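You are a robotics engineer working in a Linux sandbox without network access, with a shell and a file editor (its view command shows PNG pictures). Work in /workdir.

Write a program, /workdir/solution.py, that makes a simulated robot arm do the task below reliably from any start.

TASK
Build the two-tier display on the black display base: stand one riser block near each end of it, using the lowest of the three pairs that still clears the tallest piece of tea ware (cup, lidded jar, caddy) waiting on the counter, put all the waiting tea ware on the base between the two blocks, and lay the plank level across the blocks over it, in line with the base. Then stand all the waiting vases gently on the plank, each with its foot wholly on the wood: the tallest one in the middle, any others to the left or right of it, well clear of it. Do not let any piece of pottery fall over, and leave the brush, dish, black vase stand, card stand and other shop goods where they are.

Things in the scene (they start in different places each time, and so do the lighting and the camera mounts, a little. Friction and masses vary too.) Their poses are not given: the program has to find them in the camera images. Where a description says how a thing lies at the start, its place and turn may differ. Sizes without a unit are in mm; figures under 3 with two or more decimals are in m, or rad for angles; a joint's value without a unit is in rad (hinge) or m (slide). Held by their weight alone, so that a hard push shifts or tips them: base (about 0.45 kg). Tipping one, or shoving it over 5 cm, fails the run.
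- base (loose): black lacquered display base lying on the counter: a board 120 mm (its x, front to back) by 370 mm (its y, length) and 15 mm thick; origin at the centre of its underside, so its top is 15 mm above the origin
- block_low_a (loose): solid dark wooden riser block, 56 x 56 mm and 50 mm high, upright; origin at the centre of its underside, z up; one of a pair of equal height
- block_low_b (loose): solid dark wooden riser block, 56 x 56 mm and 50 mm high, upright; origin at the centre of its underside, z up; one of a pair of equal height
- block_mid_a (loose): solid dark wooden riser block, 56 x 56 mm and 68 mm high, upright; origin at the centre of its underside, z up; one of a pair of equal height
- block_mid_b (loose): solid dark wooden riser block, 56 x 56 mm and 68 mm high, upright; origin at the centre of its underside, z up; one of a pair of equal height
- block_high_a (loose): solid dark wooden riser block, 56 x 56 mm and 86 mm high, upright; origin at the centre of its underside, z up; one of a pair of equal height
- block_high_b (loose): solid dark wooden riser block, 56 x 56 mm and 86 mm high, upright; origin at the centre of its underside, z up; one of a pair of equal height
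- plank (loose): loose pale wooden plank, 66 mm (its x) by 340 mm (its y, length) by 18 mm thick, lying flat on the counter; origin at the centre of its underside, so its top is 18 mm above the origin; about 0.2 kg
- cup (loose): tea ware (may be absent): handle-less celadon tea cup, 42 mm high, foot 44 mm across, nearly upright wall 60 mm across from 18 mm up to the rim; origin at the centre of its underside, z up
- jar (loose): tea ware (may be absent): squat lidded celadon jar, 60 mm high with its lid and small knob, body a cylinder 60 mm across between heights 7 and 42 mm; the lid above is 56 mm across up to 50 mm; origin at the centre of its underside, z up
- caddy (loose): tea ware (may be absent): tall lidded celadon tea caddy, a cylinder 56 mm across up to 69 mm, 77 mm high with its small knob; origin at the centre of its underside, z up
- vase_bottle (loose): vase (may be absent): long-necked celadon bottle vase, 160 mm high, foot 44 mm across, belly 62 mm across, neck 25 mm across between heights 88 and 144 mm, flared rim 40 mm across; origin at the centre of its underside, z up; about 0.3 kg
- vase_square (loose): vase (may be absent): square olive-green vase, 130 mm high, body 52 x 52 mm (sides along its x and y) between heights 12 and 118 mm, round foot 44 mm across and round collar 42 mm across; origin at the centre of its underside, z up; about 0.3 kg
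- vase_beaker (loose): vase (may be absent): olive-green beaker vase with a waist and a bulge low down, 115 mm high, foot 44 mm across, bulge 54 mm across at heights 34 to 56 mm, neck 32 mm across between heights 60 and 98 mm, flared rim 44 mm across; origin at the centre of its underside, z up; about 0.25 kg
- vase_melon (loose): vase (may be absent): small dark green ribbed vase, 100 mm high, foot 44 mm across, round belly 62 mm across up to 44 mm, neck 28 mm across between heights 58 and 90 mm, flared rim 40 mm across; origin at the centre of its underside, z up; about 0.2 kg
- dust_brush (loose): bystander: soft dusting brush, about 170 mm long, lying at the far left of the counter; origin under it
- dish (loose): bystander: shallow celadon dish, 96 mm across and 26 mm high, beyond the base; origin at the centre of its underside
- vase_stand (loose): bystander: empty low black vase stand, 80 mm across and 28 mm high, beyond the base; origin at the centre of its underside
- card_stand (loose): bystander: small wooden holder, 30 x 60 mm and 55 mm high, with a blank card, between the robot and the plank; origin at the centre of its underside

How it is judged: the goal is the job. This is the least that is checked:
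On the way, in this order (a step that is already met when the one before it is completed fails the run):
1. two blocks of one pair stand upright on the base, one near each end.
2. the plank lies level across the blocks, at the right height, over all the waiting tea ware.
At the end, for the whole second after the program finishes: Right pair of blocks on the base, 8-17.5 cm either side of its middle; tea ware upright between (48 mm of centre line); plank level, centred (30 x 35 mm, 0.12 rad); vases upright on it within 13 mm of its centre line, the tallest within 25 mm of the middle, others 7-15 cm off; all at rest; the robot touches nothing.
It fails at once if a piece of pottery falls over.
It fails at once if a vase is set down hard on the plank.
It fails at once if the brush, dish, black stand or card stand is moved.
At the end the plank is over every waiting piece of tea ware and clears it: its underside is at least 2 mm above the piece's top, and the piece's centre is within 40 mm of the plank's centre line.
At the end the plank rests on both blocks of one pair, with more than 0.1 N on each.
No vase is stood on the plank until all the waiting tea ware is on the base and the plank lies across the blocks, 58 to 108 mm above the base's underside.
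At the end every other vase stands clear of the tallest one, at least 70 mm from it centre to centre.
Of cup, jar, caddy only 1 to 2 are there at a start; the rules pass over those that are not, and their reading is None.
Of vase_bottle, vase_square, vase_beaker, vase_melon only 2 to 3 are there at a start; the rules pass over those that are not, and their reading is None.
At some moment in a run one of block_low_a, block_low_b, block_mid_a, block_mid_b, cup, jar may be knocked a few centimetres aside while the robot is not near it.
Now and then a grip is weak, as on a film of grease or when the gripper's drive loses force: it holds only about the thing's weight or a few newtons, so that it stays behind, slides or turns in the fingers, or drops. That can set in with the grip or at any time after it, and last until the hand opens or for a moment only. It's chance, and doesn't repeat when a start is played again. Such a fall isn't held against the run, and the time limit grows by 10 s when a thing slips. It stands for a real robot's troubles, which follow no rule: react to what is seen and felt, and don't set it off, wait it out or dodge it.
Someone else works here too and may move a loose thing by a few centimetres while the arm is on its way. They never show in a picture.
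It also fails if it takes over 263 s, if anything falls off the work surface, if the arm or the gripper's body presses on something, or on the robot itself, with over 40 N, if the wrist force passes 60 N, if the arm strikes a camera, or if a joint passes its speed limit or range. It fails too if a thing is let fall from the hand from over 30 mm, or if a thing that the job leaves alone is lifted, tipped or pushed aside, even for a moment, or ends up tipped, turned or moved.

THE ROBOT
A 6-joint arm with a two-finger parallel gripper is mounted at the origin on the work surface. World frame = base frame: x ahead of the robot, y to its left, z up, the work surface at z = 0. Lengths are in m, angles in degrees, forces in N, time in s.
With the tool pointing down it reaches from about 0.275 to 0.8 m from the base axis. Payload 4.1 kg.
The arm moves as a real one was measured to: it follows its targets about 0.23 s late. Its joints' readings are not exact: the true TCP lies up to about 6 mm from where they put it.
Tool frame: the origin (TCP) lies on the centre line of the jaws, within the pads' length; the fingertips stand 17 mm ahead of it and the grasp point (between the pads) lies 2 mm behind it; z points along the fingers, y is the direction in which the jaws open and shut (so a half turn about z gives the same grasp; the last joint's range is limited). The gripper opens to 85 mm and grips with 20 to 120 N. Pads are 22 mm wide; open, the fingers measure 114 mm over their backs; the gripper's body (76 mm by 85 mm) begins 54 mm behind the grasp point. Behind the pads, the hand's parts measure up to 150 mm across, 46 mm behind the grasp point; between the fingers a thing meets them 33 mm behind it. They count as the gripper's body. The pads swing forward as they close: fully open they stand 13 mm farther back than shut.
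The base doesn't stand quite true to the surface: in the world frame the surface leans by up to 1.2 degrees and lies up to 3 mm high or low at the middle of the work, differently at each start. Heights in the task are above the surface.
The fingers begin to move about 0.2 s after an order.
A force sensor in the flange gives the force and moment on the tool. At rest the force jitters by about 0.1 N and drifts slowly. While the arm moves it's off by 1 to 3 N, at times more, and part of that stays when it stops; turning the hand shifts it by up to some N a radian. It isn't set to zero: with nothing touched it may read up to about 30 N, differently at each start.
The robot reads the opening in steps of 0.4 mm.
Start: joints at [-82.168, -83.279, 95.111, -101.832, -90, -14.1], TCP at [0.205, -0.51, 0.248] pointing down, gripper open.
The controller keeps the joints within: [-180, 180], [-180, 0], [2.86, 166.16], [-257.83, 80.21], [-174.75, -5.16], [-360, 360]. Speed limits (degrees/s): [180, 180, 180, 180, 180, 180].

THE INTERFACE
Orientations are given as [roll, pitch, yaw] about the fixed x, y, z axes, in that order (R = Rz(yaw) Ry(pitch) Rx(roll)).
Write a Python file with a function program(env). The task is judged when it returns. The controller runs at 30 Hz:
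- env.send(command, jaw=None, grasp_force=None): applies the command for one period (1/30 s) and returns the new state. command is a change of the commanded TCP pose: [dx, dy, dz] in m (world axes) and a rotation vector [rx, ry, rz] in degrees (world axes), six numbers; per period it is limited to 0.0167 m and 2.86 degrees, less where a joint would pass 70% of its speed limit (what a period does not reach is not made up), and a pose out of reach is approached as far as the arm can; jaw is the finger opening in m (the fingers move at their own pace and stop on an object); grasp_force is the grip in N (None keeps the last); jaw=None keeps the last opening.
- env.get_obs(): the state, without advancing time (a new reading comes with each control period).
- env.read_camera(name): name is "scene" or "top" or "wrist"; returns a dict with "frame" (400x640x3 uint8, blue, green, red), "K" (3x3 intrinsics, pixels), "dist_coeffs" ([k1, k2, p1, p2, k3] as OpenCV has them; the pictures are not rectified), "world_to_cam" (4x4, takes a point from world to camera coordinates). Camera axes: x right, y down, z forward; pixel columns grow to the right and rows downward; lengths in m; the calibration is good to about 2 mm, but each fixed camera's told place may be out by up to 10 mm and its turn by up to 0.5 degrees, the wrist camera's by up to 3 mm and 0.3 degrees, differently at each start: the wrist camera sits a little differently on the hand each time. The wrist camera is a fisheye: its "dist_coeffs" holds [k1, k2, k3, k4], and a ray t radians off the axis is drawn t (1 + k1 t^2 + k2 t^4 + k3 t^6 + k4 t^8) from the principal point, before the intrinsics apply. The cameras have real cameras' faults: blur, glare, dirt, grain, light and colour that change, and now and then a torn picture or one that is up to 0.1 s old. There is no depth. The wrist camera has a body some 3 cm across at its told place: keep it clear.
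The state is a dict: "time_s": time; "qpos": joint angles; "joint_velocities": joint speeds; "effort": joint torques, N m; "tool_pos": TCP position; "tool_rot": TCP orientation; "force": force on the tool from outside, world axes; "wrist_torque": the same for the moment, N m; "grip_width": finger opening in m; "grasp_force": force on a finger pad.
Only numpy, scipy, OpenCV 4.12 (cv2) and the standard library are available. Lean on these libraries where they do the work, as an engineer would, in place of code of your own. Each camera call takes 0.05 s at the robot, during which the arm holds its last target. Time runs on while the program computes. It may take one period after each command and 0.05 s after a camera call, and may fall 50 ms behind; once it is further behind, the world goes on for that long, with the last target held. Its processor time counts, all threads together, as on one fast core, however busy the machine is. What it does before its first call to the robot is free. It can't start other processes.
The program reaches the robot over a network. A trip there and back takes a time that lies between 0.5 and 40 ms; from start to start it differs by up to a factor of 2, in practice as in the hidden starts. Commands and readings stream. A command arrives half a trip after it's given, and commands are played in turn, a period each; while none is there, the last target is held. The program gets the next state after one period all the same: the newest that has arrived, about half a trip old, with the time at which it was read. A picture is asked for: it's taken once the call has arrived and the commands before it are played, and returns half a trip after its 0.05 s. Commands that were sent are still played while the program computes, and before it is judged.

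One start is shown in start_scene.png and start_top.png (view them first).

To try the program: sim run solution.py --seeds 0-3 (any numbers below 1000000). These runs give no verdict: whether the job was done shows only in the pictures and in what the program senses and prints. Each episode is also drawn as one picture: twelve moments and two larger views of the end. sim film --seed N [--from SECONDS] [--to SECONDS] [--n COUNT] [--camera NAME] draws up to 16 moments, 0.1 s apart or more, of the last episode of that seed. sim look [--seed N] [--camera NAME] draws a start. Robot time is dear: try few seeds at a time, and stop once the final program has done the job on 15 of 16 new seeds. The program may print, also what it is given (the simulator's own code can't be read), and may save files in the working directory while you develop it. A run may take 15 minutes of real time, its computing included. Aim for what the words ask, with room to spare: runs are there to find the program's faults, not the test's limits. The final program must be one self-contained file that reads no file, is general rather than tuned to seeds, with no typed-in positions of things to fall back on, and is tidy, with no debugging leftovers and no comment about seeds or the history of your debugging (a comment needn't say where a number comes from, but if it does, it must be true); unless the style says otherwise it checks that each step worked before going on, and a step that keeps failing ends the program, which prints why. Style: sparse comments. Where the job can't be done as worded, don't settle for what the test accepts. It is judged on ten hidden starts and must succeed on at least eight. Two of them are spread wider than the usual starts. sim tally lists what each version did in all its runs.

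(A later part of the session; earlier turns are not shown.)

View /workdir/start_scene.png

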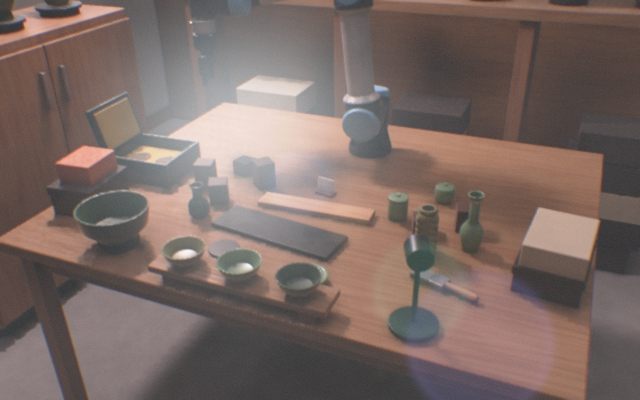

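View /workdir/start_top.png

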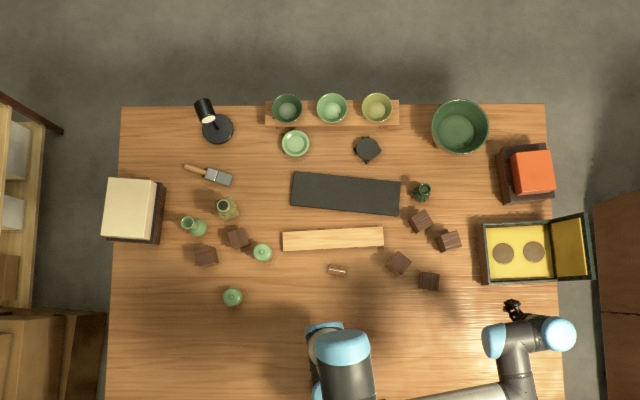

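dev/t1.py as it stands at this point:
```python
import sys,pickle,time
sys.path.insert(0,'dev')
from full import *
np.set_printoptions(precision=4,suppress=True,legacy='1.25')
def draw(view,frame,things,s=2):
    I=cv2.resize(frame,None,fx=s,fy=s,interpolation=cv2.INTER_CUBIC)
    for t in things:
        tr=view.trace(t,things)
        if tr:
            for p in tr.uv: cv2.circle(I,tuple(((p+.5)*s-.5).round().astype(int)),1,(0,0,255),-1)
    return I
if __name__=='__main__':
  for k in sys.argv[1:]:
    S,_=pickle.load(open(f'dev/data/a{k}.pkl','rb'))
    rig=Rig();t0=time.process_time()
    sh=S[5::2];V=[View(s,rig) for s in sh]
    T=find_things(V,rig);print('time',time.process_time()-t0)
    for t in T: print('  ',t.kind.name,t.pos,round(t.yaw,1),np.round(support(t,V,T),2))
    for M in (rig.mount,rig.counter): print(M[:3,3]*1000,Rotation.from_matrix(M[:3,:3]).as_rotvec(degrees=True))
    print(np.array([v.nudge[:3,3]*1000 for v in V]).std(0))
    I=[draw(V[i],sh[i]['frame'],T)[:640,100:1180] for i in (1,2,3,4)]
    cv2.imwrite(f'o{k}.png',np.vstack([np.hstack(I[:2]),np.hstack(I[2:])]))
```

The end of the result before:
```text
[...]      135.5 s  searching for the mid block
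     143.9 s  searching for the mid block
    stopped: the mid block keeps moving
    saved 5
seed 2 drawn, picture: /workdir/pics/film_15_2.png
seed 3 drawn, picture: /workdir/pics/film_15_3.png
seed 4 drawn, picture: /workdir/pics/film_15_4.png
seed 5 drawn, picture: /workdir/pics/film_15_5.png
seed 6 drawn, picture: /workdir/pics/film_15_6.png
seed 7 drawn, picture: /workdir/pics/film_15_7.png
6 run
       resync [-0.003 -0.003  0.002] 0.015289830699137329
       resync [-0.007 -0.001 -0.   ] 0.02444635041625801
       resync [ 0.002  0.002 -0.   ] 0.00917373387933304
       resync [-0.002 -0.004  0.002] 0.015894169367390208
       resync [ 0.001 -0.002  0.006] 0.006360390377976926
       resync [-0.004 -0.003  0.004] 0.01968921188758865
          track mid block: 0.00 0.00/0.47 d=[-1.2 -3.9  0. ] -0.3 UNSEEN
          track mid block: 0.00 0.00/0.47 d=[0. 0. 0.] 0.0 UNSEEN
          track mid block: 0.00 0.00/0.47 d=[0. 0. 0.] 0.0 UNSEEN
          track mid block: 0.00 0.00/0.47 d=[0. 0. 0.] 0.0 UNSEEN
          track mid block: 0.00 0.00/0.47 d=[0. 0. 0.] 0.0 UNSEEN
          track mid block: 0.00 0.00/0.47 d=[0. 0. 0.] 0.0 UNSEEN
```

```bash
cd /workdir; awk '/^seed 5: ran/,/saved/' dev/log1.txt | cut -c1-200 | head -50; awk '/^seed 7: ran/,/saved/' dev/log1.txt | cut -c1-200 | sed -n 20,125p;  awk '/^seed 4: ran/,/saved/' dev/log1.txt | grep -E "fetch|closed|touch|then|grasp"; grep -B3 -A12 "is weak" dev/log1.txt | cut -c1-150; grep fits dev/log1.txt | head -4
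```

```bash
cd /workdir; cat > dev/show.py <<'E'
import sys,pickle
sys.path.insert(0,'dev')
from t1 import *
KINDS={k.name:k for k in BLOCKS+POTTERY+[PLANK,BASE,DISH,STAND]}
def load(k): return pickle.load(open(f'dev/data/{k}.pkl','rb'))
def things(s): return [Thing(KINDS[n],p.copy(),y,sc) for n,p,y,sc in s['things']]
def view(s,hand=OPEN_HAND):
    r=Rig();r.mount,r.counter=s['mount'],s['counter'];return View(s,r,hand)
if __name__=='__main__':
    I=[]
    for a in sys.argv[1:]:
        k,*ts=a.split(',');S=load(k)['shots']
        for t in ts:
            i=int(np.argmin([abs(s['obs']['time_s']-float(t)) for s in S]));s=S[i]
            im=draw(view(s),s['frame'],things(S[min(i+1,len(S)-1)]),1.5)
            I.append(cv2.putText(im,f"{k} {s['obs']['time_s']:.1f}",(5,20),0,.7,(255,255,255),2))
    I+=[I[0]*0]*(len(I)%2)
    cv2.imwrite('m.png',np.vstack([np.hstack(I[i:i+2]) for i in range(0,len(I),2)]))
E
python3 dev/show.py r0,21,23.5 r5,61,74,91.5,104 
```

View /workdir/m.png

```text
seed 5: ran (33.8 s, 4.96 s of it while the program computed)
  peaks (forces smoothed over 0.04 s; joint_speed as a share of its limit): {'wrist_N': 1.44, 'joint_speed': 0.55}
  printed:
       fits [('bottle vase', [0.64, -0.29], 0.65), ('melon vase', [0.5, 0.49], 0.53), ('dish', [0.81, 0.09], 0.73), ('caddy', [0.56, 0.4], 0.66), ('square vase', [0.64, 0.29], 0.57), ('jar', [0.37, 0.
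       fits [('mid block', [0.42, 0.23], 0.45), ('mid block', [0.29, 0.31], 0.39), ('high block', [0.53, 0.26], 0.49), ('low block', [0.45, -0.42], 0.42), ('mid block', [0.5, 0.59], 0.27), ('mid block
      18.3 s  found base, plank, dish, caddy, bottle vase, jar, square vase, melon vase, high block, mid block, low block, low block, mid block, high block
        base [ 0.669 -0.019 -0.   ] -1.4 0.53
        plank [ 0.5  0.  -0. ] -5.0 0.57
        dish [0.808 0.092 0.   ] -0.0 0.75
        caddy [0.561 0.397 0.   ] -0.0 0.69
        bottle vase [ 0.638 -0.294  0.   ] -0.0 0.66
        jar [0.367 0.426 0.   ] 0.0 0.64
        square vase [0.644 0.292 0.   ] -2.8 0.62
        melon vase [0.499 0.488 0.   ] 0.0 0.56
        high block [ 0.531  0.262 -0.   ] 85.0 0.49
        mid block [ 0.424  0.231 -0.   ] 29.0 0.45
        low block [ 0.333 -0.328 -0.   ] 75.0 0.45
        low block [ 0.452 -0.423 -0.   ] 22.4 0.44
        mid block [ 0.494 -0.308 -0.   ] 32.3 0.43
        high block [ 0.289 -0.531 -0.   ] 2.8 0.19
        [-1.8 -0.1  0.6] [ 0.05  0.29 -0.15]
        [-0.   0.1 -3.7] [ 0.92 -0.4  -0.  ]
      18.3 s  fetching the high block
       grasp [2.783 0.078 0.07  0.   ] room 0.135 fingers 0.011 goods 0.002
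       resync [-0.002 -0.004  0.002] 0.015894169367390208
          track high block: 0.23 0.35/0.19 d=[55.8 63.6  0. ] -0.3
      21.8 s  the high block is 85 mm from where it was expected
          track low block: 0.41 0.41/0.45 d=[ 1.1  1.9 -0. ] -0.4
          track low block: 0.47 0.47/0.44 d=[ 0.2  1.3 -0. ] 0.8
          track mid block: 0.48 0.48/0.43 d=[-0.2 -0.4 -0. ] 1.8
       grasp [92.524  0.078  0.07   0.   ] room 0.035 fingers 0.018 goods 0.005
       grasp [92.524  0.078  0.07   0.   ] room 0.035 fingers 0.018 goods 0.005
          track high block: 0.14 0.47/0.19 d=[-45.7 -99.5  -0. ] 0.9
      24.1 s  the high block is 109 mm from where it was expected
          track low block: 0.38 0.38/0.44 d=[-1.   0.9 -0. ] 0.3
       grasp [3.415 0.078 0.07  0.   ] room 0.140 fingers -0.005 goods -0.012
       grasp [3.415 0.078 0.07  0.   ] room 0.140 fingers -0.005 goods -0.012
          track high block: 0.18 0.26/0.19 d=[ 69.5 101.3  -0. ] -6.6
      26.5 s  the high block is 123 mm from where it was expected
          track low block: 0.45 0.45/0.45 d=[ 0.1 -0.1 -0. ] 0.5
          track low block: 0.47 0.47/0.44 d=[ 1.  -0.2 -0. ] 0.5
          track mid block: 0.49 0.49/0.43 d=[ 0.1  0.5 -0. ] 0.6
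       grasp [86.795  0.078  0.07   0.   ] room 0.015 fingers 0.014 goods 0.005
       grasp [86.795  0.078  0.07   0.   ] room 0.015 fingers 0.014 goods 0.005
          track high block: 0.08 0.40/0.19 d=[ -87.1 -104.6    0. ] -21.7
      28.7 s  the high block is 136 mm from where it was expected
       grasp [155.119   0.078   0.07    0.   ] room 0.141 fingers 0.025 goods 0.005
       grasp [155.119   0.078   0.07    0.   ] room 0.141 fingers 0.025 goods 0.005
          track high block: 0.08 0.25/0.19 d=[59.6 46.1 -0. ] 29.8
      30.7 s  the high block is 75 mm from where it was expected
        low block [0.581 0.397 0.   ] 27.8 0.28
        [-4.   1.4  1.2] [-0.16  0.43 -0.37]
        [ 0.   0.  -4.9] [ 0.71 -0.99 -0.  ]
      18.1 s  fetching the mid block
       grasp [77.949  0.078  0.052  0.   ] room 0.033 fingers 0.124 goods 0.057
       resync [-0.004 -0.003  0.004] 0.01968921188758865
          track mid block: 0.40 0.40/0.40 d=[-0.5  1.7 -0. ] 1.2
          track plank: 0.47 0.47/0.55 d=[-1.4  0.7 -0. ] -0.1
          track cup: 0.66 0.66/0.71 d=[ 0.1 -0.2  0. ] -0.0
          track jar: 0.64 0.64/0.65 d=[ 0.3 -0.1 -0. ] -0.0
       grasp [79.168  0.078  0.052  0.   ] room 0.033 fingers 0.124 goods 0.055
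       grasp [79.168  0.078  0.052  0.   ] room 0.033 fingers 0.124 goods 0.055
          track mid block: 0.40 0.40/0.40 d=[ 0.4 -0.4 -0. ] -0.6
       grasp [78.601  0.078  0.052  0.   ] room 0.034 fingers 0.123 goods 0.056
       closed 0.0553 force 52.7 dF [0.817 0.285 5.688]
          track base: 0.42 0.42/0.50 d=[-2.  -0.1 -0. ] 0.3
          track plank: 0.50 0.50/0.55 d=[ 0.6  1.5 -0. ] -0.0
       carried: width 0.0553 force 53.0
       touch at 0.4 mm, push 5.1
       then 0.4 mm, push 2.8
          track mid block: 0.41 0.41/0.40 d=[ 0.3  0.6 -0. ] -0.1
          track base: 0.46 0.46/0.50 d=[-0.2  4.3 -0. ] -0.1
          track plank: 0.51 0.51/0.55 d=[-0.1 -0.3  0. ] 0.0
       off [ 0.6 -3.7  0. ] -0.0
      32.2 s  fetching the mid block
       grasp [49.502  0.078  0.052  0.   ] room 0.020 fingers 0.188 goods 0.126
          track mid block: 0.39 0.39/0.47 d=[ 0.3  0.5 -0. ] 1.1
          track base: 0.57 0.57/0.50 d=[ 0.8 -4.7 -0. ] -0.7
          track melon vase: 0.54 0.54/0.54 d=[-0.1 -1.6 -0. ] 0.0
          track square vase: 0.60 0.60/0.55 d=[ 0.3  0.  -0. ] 0.3
          track low block: 0.33 0.33/0.28 d=[-1.2  2.  -0. ] 17.7
       grasp [50.613  0.078  0.052  0.   ] room 0.020 fingers 0.189 goods 0.125
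       grasp [50.613  0.078  0.052  0.   ] room 0.020 fingers 0.189 goods 0.125
          track mid block: 0.43 0.43/0.47 d=[-0.2 -0.4 -0. ] -0.1
          track base: 0.53 0.53/0.50 d=[-0.2 -3.9 -0. ] 0.0
          track melon vase: 0.51 0.51/0.54 d=[ 1.3 -1.4 -0. ] -0.0
          track square vase: 0.55 0.55/0.55 d=[-0.5  1.1  0. ] -0.1
          track low block: 0.42 0.42/0.28 d=[ 0.2  1.3 -0. ] 7.3
       grasp [50.474  0.078  0.052  0.   ] room 0.022 fingers 0.189 goods 0.125
       closed 0.0553 force 53.3 dF [ 0.537 -0.622  1.841]
          track base: 0.47 0.47/0.50 d=[ 0.7  7.6 -0. ] 0.8
       carried: width 0.0553 force 53.0
       touch at -1.3 mm, push 4.9
       then -1.3 mm, push 2.4
          track mid block: 0.49 0.49/0.47 d=[ 0.2 -0.6 -0. ] -0.1
          track base: 0.51 0.51/0.50 d=[-1.3 -0.2 -0. ] -0.5
          track melon vase: 0.53 0.53/0.54 d=[-3.8  5.  -0. ] -0.0
          track low block: 0.47 0.47/0.28 d=[-2.5  2.8 -0. ] 0.5
       off [ 0.4 -0.5  0. ] 0.4
      46.9 s  fetching the cup
       grasp [92.609  0.082  0.026  0.   ] room 0.030 fingers 0.089 goods 0.064
          track cup: 0.71 0.71/0.71 d=[-1.3  2.2  0. ] 0.0
          track jar: 0.63 0.63/0.65 d=[-1.2  2.5 -0. ] -0.0
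          track beaker vase: 0.52 0.52/0.60 d=[-1.   1.9 -0. ] -0.0
          track high block: 0.43 0.43/0.43 d=[-0.9  1.9 -0. ] -1.5
       grasp [92.609  0.082  0.026  0.   ] room 0.029 fingers 0.091 goods 0.066
       grasp [92.609  0.082  0.026  0.   ] room 0.029 fingers 0.091 goods 0.066
          track cup: 0.66 0.66/0.71 d=[1.7 0.4 0. ] -0.0
          track jar: 0.58 0.58/0.65 d=[ 0.7  0.6 -0. ] 0.0
          track beaker vase: 0.43 0.43/0.60 d=[ 2.5 -0.3 -0. ] 0.0
          track high block: 0.45 0.45/0.43 d=[-0.1  1.2 -0. ] 0.1
       grasp [92.609  0.082  0.026  0.   ] room 0.031 fingers 0.092 goods 0.067
       closed 0.0589 force 52.4 dF [0.284 0.234 6.011]
          track base: 0.48 0.48/0.50 d=[ 0.8 -1.  -0. ] 0.2
          track plank: 0.54 0.54/0.55 d=[-0.1  1.1 -0. ] -0.0
          track mid block: 0.42 0.42/0.47 d=[ 0.3  1.7 -0. ] 0.3
       carried: width 0.0589 force 53.7
       touch at 0.6 mm, push 5.3
       then 0.7 mm, push 2.5
          track cup: 0.65 0.65/0.71 d=[ 0.7 -0.6  0. ] 0.0
          track base: 0.50 0.50/0.50 d=[-0.3 -0.2 -0. ] -0.2
          track plank: 0.53 0.53/0.55 d=[ 0.  -0.2 -0. ] 0.0
          track mid block: 0.42 0.42/0.47 d=[-0.  -0.2 -0. ] 0.2
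          track mid block: 0.04 0.39/0.40 d=[-50.9 -25.2  -0. ] -1.8
      62.3 s  the mid block is 57 mm from where it was expected
       off [ 1.1 -0.4  0. ] -2.4
      62.3 s  fetching the mid block
       grasp [90.705  0.078  0.067  0.   ] room 0.037 fingers 0.103 goods 0.085
          track mid block: 0.26 0.26/0.40 d=[ 1.5  1.3 -0. ] 0.4
          track base: 0.42 0.42/0.50 d=[ 0.   1.8 -0. ] 0.1
          track plank: 0.56 0.56/0.55 d=[ 0.2 -1.3 -0. ] -0.0
          track cup: 0.68 0.68/0.71 d=[0.4 1.2 0. ] 0.0
       grasp [91.119  0.078  0.067  0.   ] room 0.037 fingers 0.102 goods 0.084
       grasp [91.119  0.078  0.067  0.   ] room 0.037 fingers 0.102 goods 0.084
          track mid block: 0.25 0.25/0.40 d=[-0.1  0.6 -0. ] -0.3
          track base: 0.40 0.40/0.50 d=[ 0.3  0.6 -0. ] -0.1
          track plank: 0.53 0.53/0.55 d=[ 0.1  0.4 -0. ] 0.0
          track cup: 0.66 0.66/0.71 d=[-0.   0.6  0. ] 0.0
       grasp [90.839  0.078  0.067  0.   ] room 0.037 fingers 0.102 goods 0.084
       closed 0.0553 force 52.8 dF [-0.436  0.801  4.034]
          track base: 0.42 0.42/0.50 d=[-0.8 -0.  -0. ] 0.5
          track plank: 0.50 0.50/0.55 d=[-0.1 -0.  -0. ] -0.0
          track cup: 0.64 0.64/0.71 d=[-0.9 -0.9  0. ] 0.0
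       carried: width 0.0553 force 52.6
       touch at 0.4 mm, push 5.0
       then 0.4 mm, push 2.8
          track mid block: 0.40 0.40/0.40 d=[ 0.5 -0.5 -0. ] 1.2
          track base: 0.47 0.47/0.50 d=[-0.1  0.  -0. ] -0.1
          track plank: 0.51 0.51/0.55 d=[-0.1  0.1  0. ] -0.0
          track cup: 0.66 0.66/0.71 d=[-0.  -0.2  0. ] 0.0
       off [ 0.7 -0.6  0. ] 1.3
      76.1 s  fetching the jar
       grasp [92.537  0.082  0.033  0.   ] room 0.027 fingers 0.174 goods 0.113
          track jar: 0.67 0.67/0.65 d=[-0.4 -1.4 -0. ] -0.0
          track high block: 0.38 0.38/0.43 d=[-0.5 -1.6 -0. ] 0.8
       grasp [92.537  0.082  0.033  0.   ] room 0.026 fingers 0.172 goods 0.114
      17.8 s  fetching the mid block
       grasp [94.189  0.078  0.052  0.   ] room 0.066 fingers 0.239 goods 0.214
       grasp [93.691  0.078  0.052  0.   ] room 0.066 fingers 0.241 goods 0.215
       grasp [93.691  0.078  0.052  0.   ] room 0.066 fingers 0.241 goods 0.215
       grasp [93.819  0.078  0.052  0.   ] room 0.066 fingers 0.241 goods 0.216
       closed 0.0553 force 53.1 dF [-0.302 -0.749  3.337]
       touch at 1.1 mm, push 4.6
       then 1.2 mm, push 2.2
      31.6 s  fetching the mid block
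       grasp [68.78   0.078  0.052  0.   ] room 0.034 fingers 0.325 goods 0.274
       grasp [67.291  0.078  0.052  0.   ] room 0.037 fingers 0.324 goods 0.274
       grasp [67.291  0.078  0.052  0.   ] room 0.037 fingers 0.324 goods 0.274
       grasp [67.834  0.078  0.052  0.   ] room 0.037 fingers 0.324 goods 0.274
       closed 0.0557 force 53.2 dF [0.047 0.028 3.406]
       touch at -0.2 mm, push 4.1
       then -0.1 mm, push 2.1
      47.1 s  fetching the jar
       grasp [90.381  0.082  0.033  0.   ] room 0.068 fingers 0.054 goods 0.029
       grasp [90.381  0.082  0.033  0.   ] room 0.066 fingers 0.057 goods 0.032
       grasp [90.381  0.082  0.033  0.   ] room 0.066 fingers 0.057 goods 0.032
       grasp [90.381  0.082  0.033  0.   ] room 0.067 fingers 0.057 goods 0.032
       closed 0.0589 force 52.9 dF [0.377 0.09  5.288]
       touch at 1.9 mm, push 3.8
       then 1.9 mm, push 2.3
      63.1 s  fetching the plank
       grasp [94.216  0.08   0.015  0.002] room 1.000 fingers 0.335 goods 0.305
       grasp [94.274  0.08   0.015  0.002] room 1.000 fingers 0.334 goods 0.305
       grasp [94.274  0.08   0.015  0.002] room 1.000 fingers 0.334 goods 0.305
       grasp [94.42   0.08   0.015  0.002] room 1.000 fingers 0.334 goods 0.305
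       closed 0.0652 force 60.8 dF [ 3.974  7.102 39.222]
       touch at 3.1 mm, push 3.8
       then 3.1 mm, push 2.9
      76.0 s  fetching the square vase
       grasp [88.045  0.082  0.102  0.   ] room 0.083 fingers 0.091 goods 0.076
       grasp [86.941  0.082  0.102  0.   ] room 0.081 fingers 0.095 goods 0.079
       grasp [86.941  0.082  0.102  0.   ] room 0.081 fingers 0.095 goods 0.079
       grasp [87.125  0.082  0.102  0.   ] room 0.081 fingers 0.094 goods 0.079
       closed 0.0513 force 52.4 dF [-0.251  0.66   2.022]
       touch at -3.0 mm, push 4.5
       then -3.0 mm, push 3.9
      90.7 s  fetching the beaker vase
       grasp [90.641  0.071  0.103  0.   ] room 0.054 fingers 0.139 goods 0.128
       grasp [90.641  0.071  0.103  0.   ] room 0.057 fingers 0.143 goods 0.132
       grasp [90.641  0.071  0.103  0.   ] room 0.057 fingers 0.143 goods 0.132
       grasp [90.641  0.071  0.103  0.   ] room 0.057 fingers 0.143 goods 0.132
       closed 0.0395 force 49.9 dF [0.333 1.407 2.687]
       touch at 1.0 mm, push 4.5
       then 0.9 mm, push 3.5
          track low block: 0.43 0.43/0.31 d=[ 0.3 -0.  -0. ] -0.0
       grasp [121.325   0.082   0.102   0.   ] room 0.079 fingers 0.037 goods 0.034
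       closed 0.0513 force 52.5 dF [0.027 0.508 2.411]
     100.7 s  the grip on the square vase is weak
       at [0.535 0.295 0.161] 0.051745
       touch at 5.5 mm, push 10.3
       then 5.5 mm, push 4.2
          track square vase: 0.59 0.59/0.57 d=[-0.   0.4 -0. ] 0.8
          track base: 0.41 0.41/0.52 d=[ 3.8 -1.4 -0. ] 0.6
          track beaker vase: 0.55 0.55/0.55 d=[ 1.8 -3.1 -0. ] 0.0
          track low block: 0.41 0.41/0.45 d=[ 0.1  0.  -0. ] -1.7
          track low block: 0.32 0.32/0.31 d=[ 0.1  2.7 -0. ] -0.7
       off [-103.7  260.4 -119. ] 17.4
     105.8 s  fetching the square vase
       grasp [109.21    0.082   0.102   0.   ] room 0.046 fingers 0.097 goods 0.083
          track square vase: 0.60 0.60/0.57 d=[0.1 0.1 0. ] 0.1
--
          track low block: 0.31 0.31/0.37 d=[-0.6  0.3 -0. ] -0.9
       grasp [124.812   0.078   0.07    0.   ] room 0.053 fingers 0.321 goods 0.307
       closed 0.0553 force 55.1 dF [0.123 0.031 4.377]
      40.2 s  the grip on the high block is weak
       at [0.392 0.227 0.004] 0.055695
       touch at 3.4 mm, push 2.9
       then 3.2 mm, push -0.0
          track high block: 0.25 0.25/0.39 d=[ 0.2 -0.2 -0. ] -0.5
          track caddy: 0.68 0.68/0.65 d=[-0.3 -0.7 -0. ] 0.0
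          track cup: 0.68 0.68/0.64 d=[-0.   0.2 -0. ] 0.0
          track low block: 0.36 0.36/0.37 d=[ 0.2  0.1 -0. ] 2.5
       off [-276.9  166.7  -15. ] 36.1
      43.0 s  fetching the high block
       grasp [124.315   0.078   0.07    0.   ] room 0.053 fingers 0.321 goods 0.307
          track high block: 0.30 0.30/0.39 d=[ 0.6  0.1 -0. ] -0.2
          track caddy: 0.68 0.68/0.65 d=[0.1 0.6 0. ] 0.0
--
          track square vase: 0.57 0.57/0.55 d=[ 0.1 -0.  -0. ] 0.0
       grasp [88.025  0.078  0.053  0.   ] room 0.026 fingers 0.183 goods 0.114
       closed 0.0549 force 52.2 dF [-0.472 -0.138  4.43 ]
      77.5 s  the grip on the caddy is weak
       at [0.536 0.383 0.007] 0.0553
      79.9 s  the caddy was not felt to touch down
          track caddy: 0.63 0.63/0.65 d=[ 0.7 -0.1  0. ] -0.0
          track square vase: 0.55 0.55/0.55 d=[-0.  -0.2 -0. ] -0.5
       off [-138.3  415.   -15. ] 1.9
      82.0 s  fetching the caddy
       grasp [88.025  0.078  0.053  0.   ] room 0.026 fingers 0.183 goods 0.114
          track caddy: 0.60 0.60/0.65 d=[-0.1  0.1  0. ] -0.0
          track square vase: 0.56 0.56/0.55 d=[ 0.2  0.1 -0. ] 0.3
       grasp [88.025  0.078  0.053  0.   ] room 0.026 fingers 0.183 goods 0.114
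       closed 0.0549 force 52.2 dF [0.056 0.269 3.406]
          track base: 0.43 0.43/0.47 d=[-0.3  0.6 -0. ] -0.1
       fits [('bottle vase', [0.55, -0.37], 0.62), ('cup', [0.47, 0.37], 0.55), ('jar', [0.36, -0.64], 0.25), ('dish', [0.79, 0.16], 0.66), ('dish', [0.79, 0.16], 0.67), ('caddy', [0.47, -0.59], 0.25), ('melon vase', [0.53, 0.29], 0.39)]
       fits [('low block', [0.38, 0.4], 0.27), ('high block', [0.43, -0.4], 0.27), ('high block', [0.42, -0.24], 0.32), ('mid block', [0.48, -0.32], 0.3), ('low block', [0.31, -0.35], 0.32), ('low block', [0.38, 0.2], 0.31), ('high block', [0.41, -0.46], 0.14), ('low block', [0.38, 0.2], 0.32), ('vase stand', [0.49, 0.56], 0.15), ('low block', [0.55, -0.01], 0.13), ('vase stand', [0.49, 0.63], 0.15), ('high block', [0.14, -0.34], 0.07)]
       fits [('bottle vase', [0.55, -0.37], 0.61), ('cup', [0.47, 0.37], 0.56), ('dish', [0.79, 0.16], 0.68), ('jar', [0.36, -0.64], 0.27), ('jar', [0.48, -0.58], 0.22), ('melon vase', [0.53, 0.29], 0.4)]
       fits [('mid block', [0.38, 0.41], 0.35), ('high block', [0.42, -0.24], 0.35), ('low block', [0.31, -0.35], 0.34), ('mid block', [0.48, -0.32], 0.32), ('high block', [0.43, -0.4], 0.25), ('low block', [0.38, 0.2], 0.32), ('high block', [0.51, 0.54], 0.11), ('low block', [0.55, -0.02], 0.13), ('low block', [0.57, 0.15], 0.11), ('vase stand', [0.49, 0.57], 0.15), ('low block', [0.16, 0.52], 0.1), ('high block', [0.22, 0.67], 0.09)]
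```

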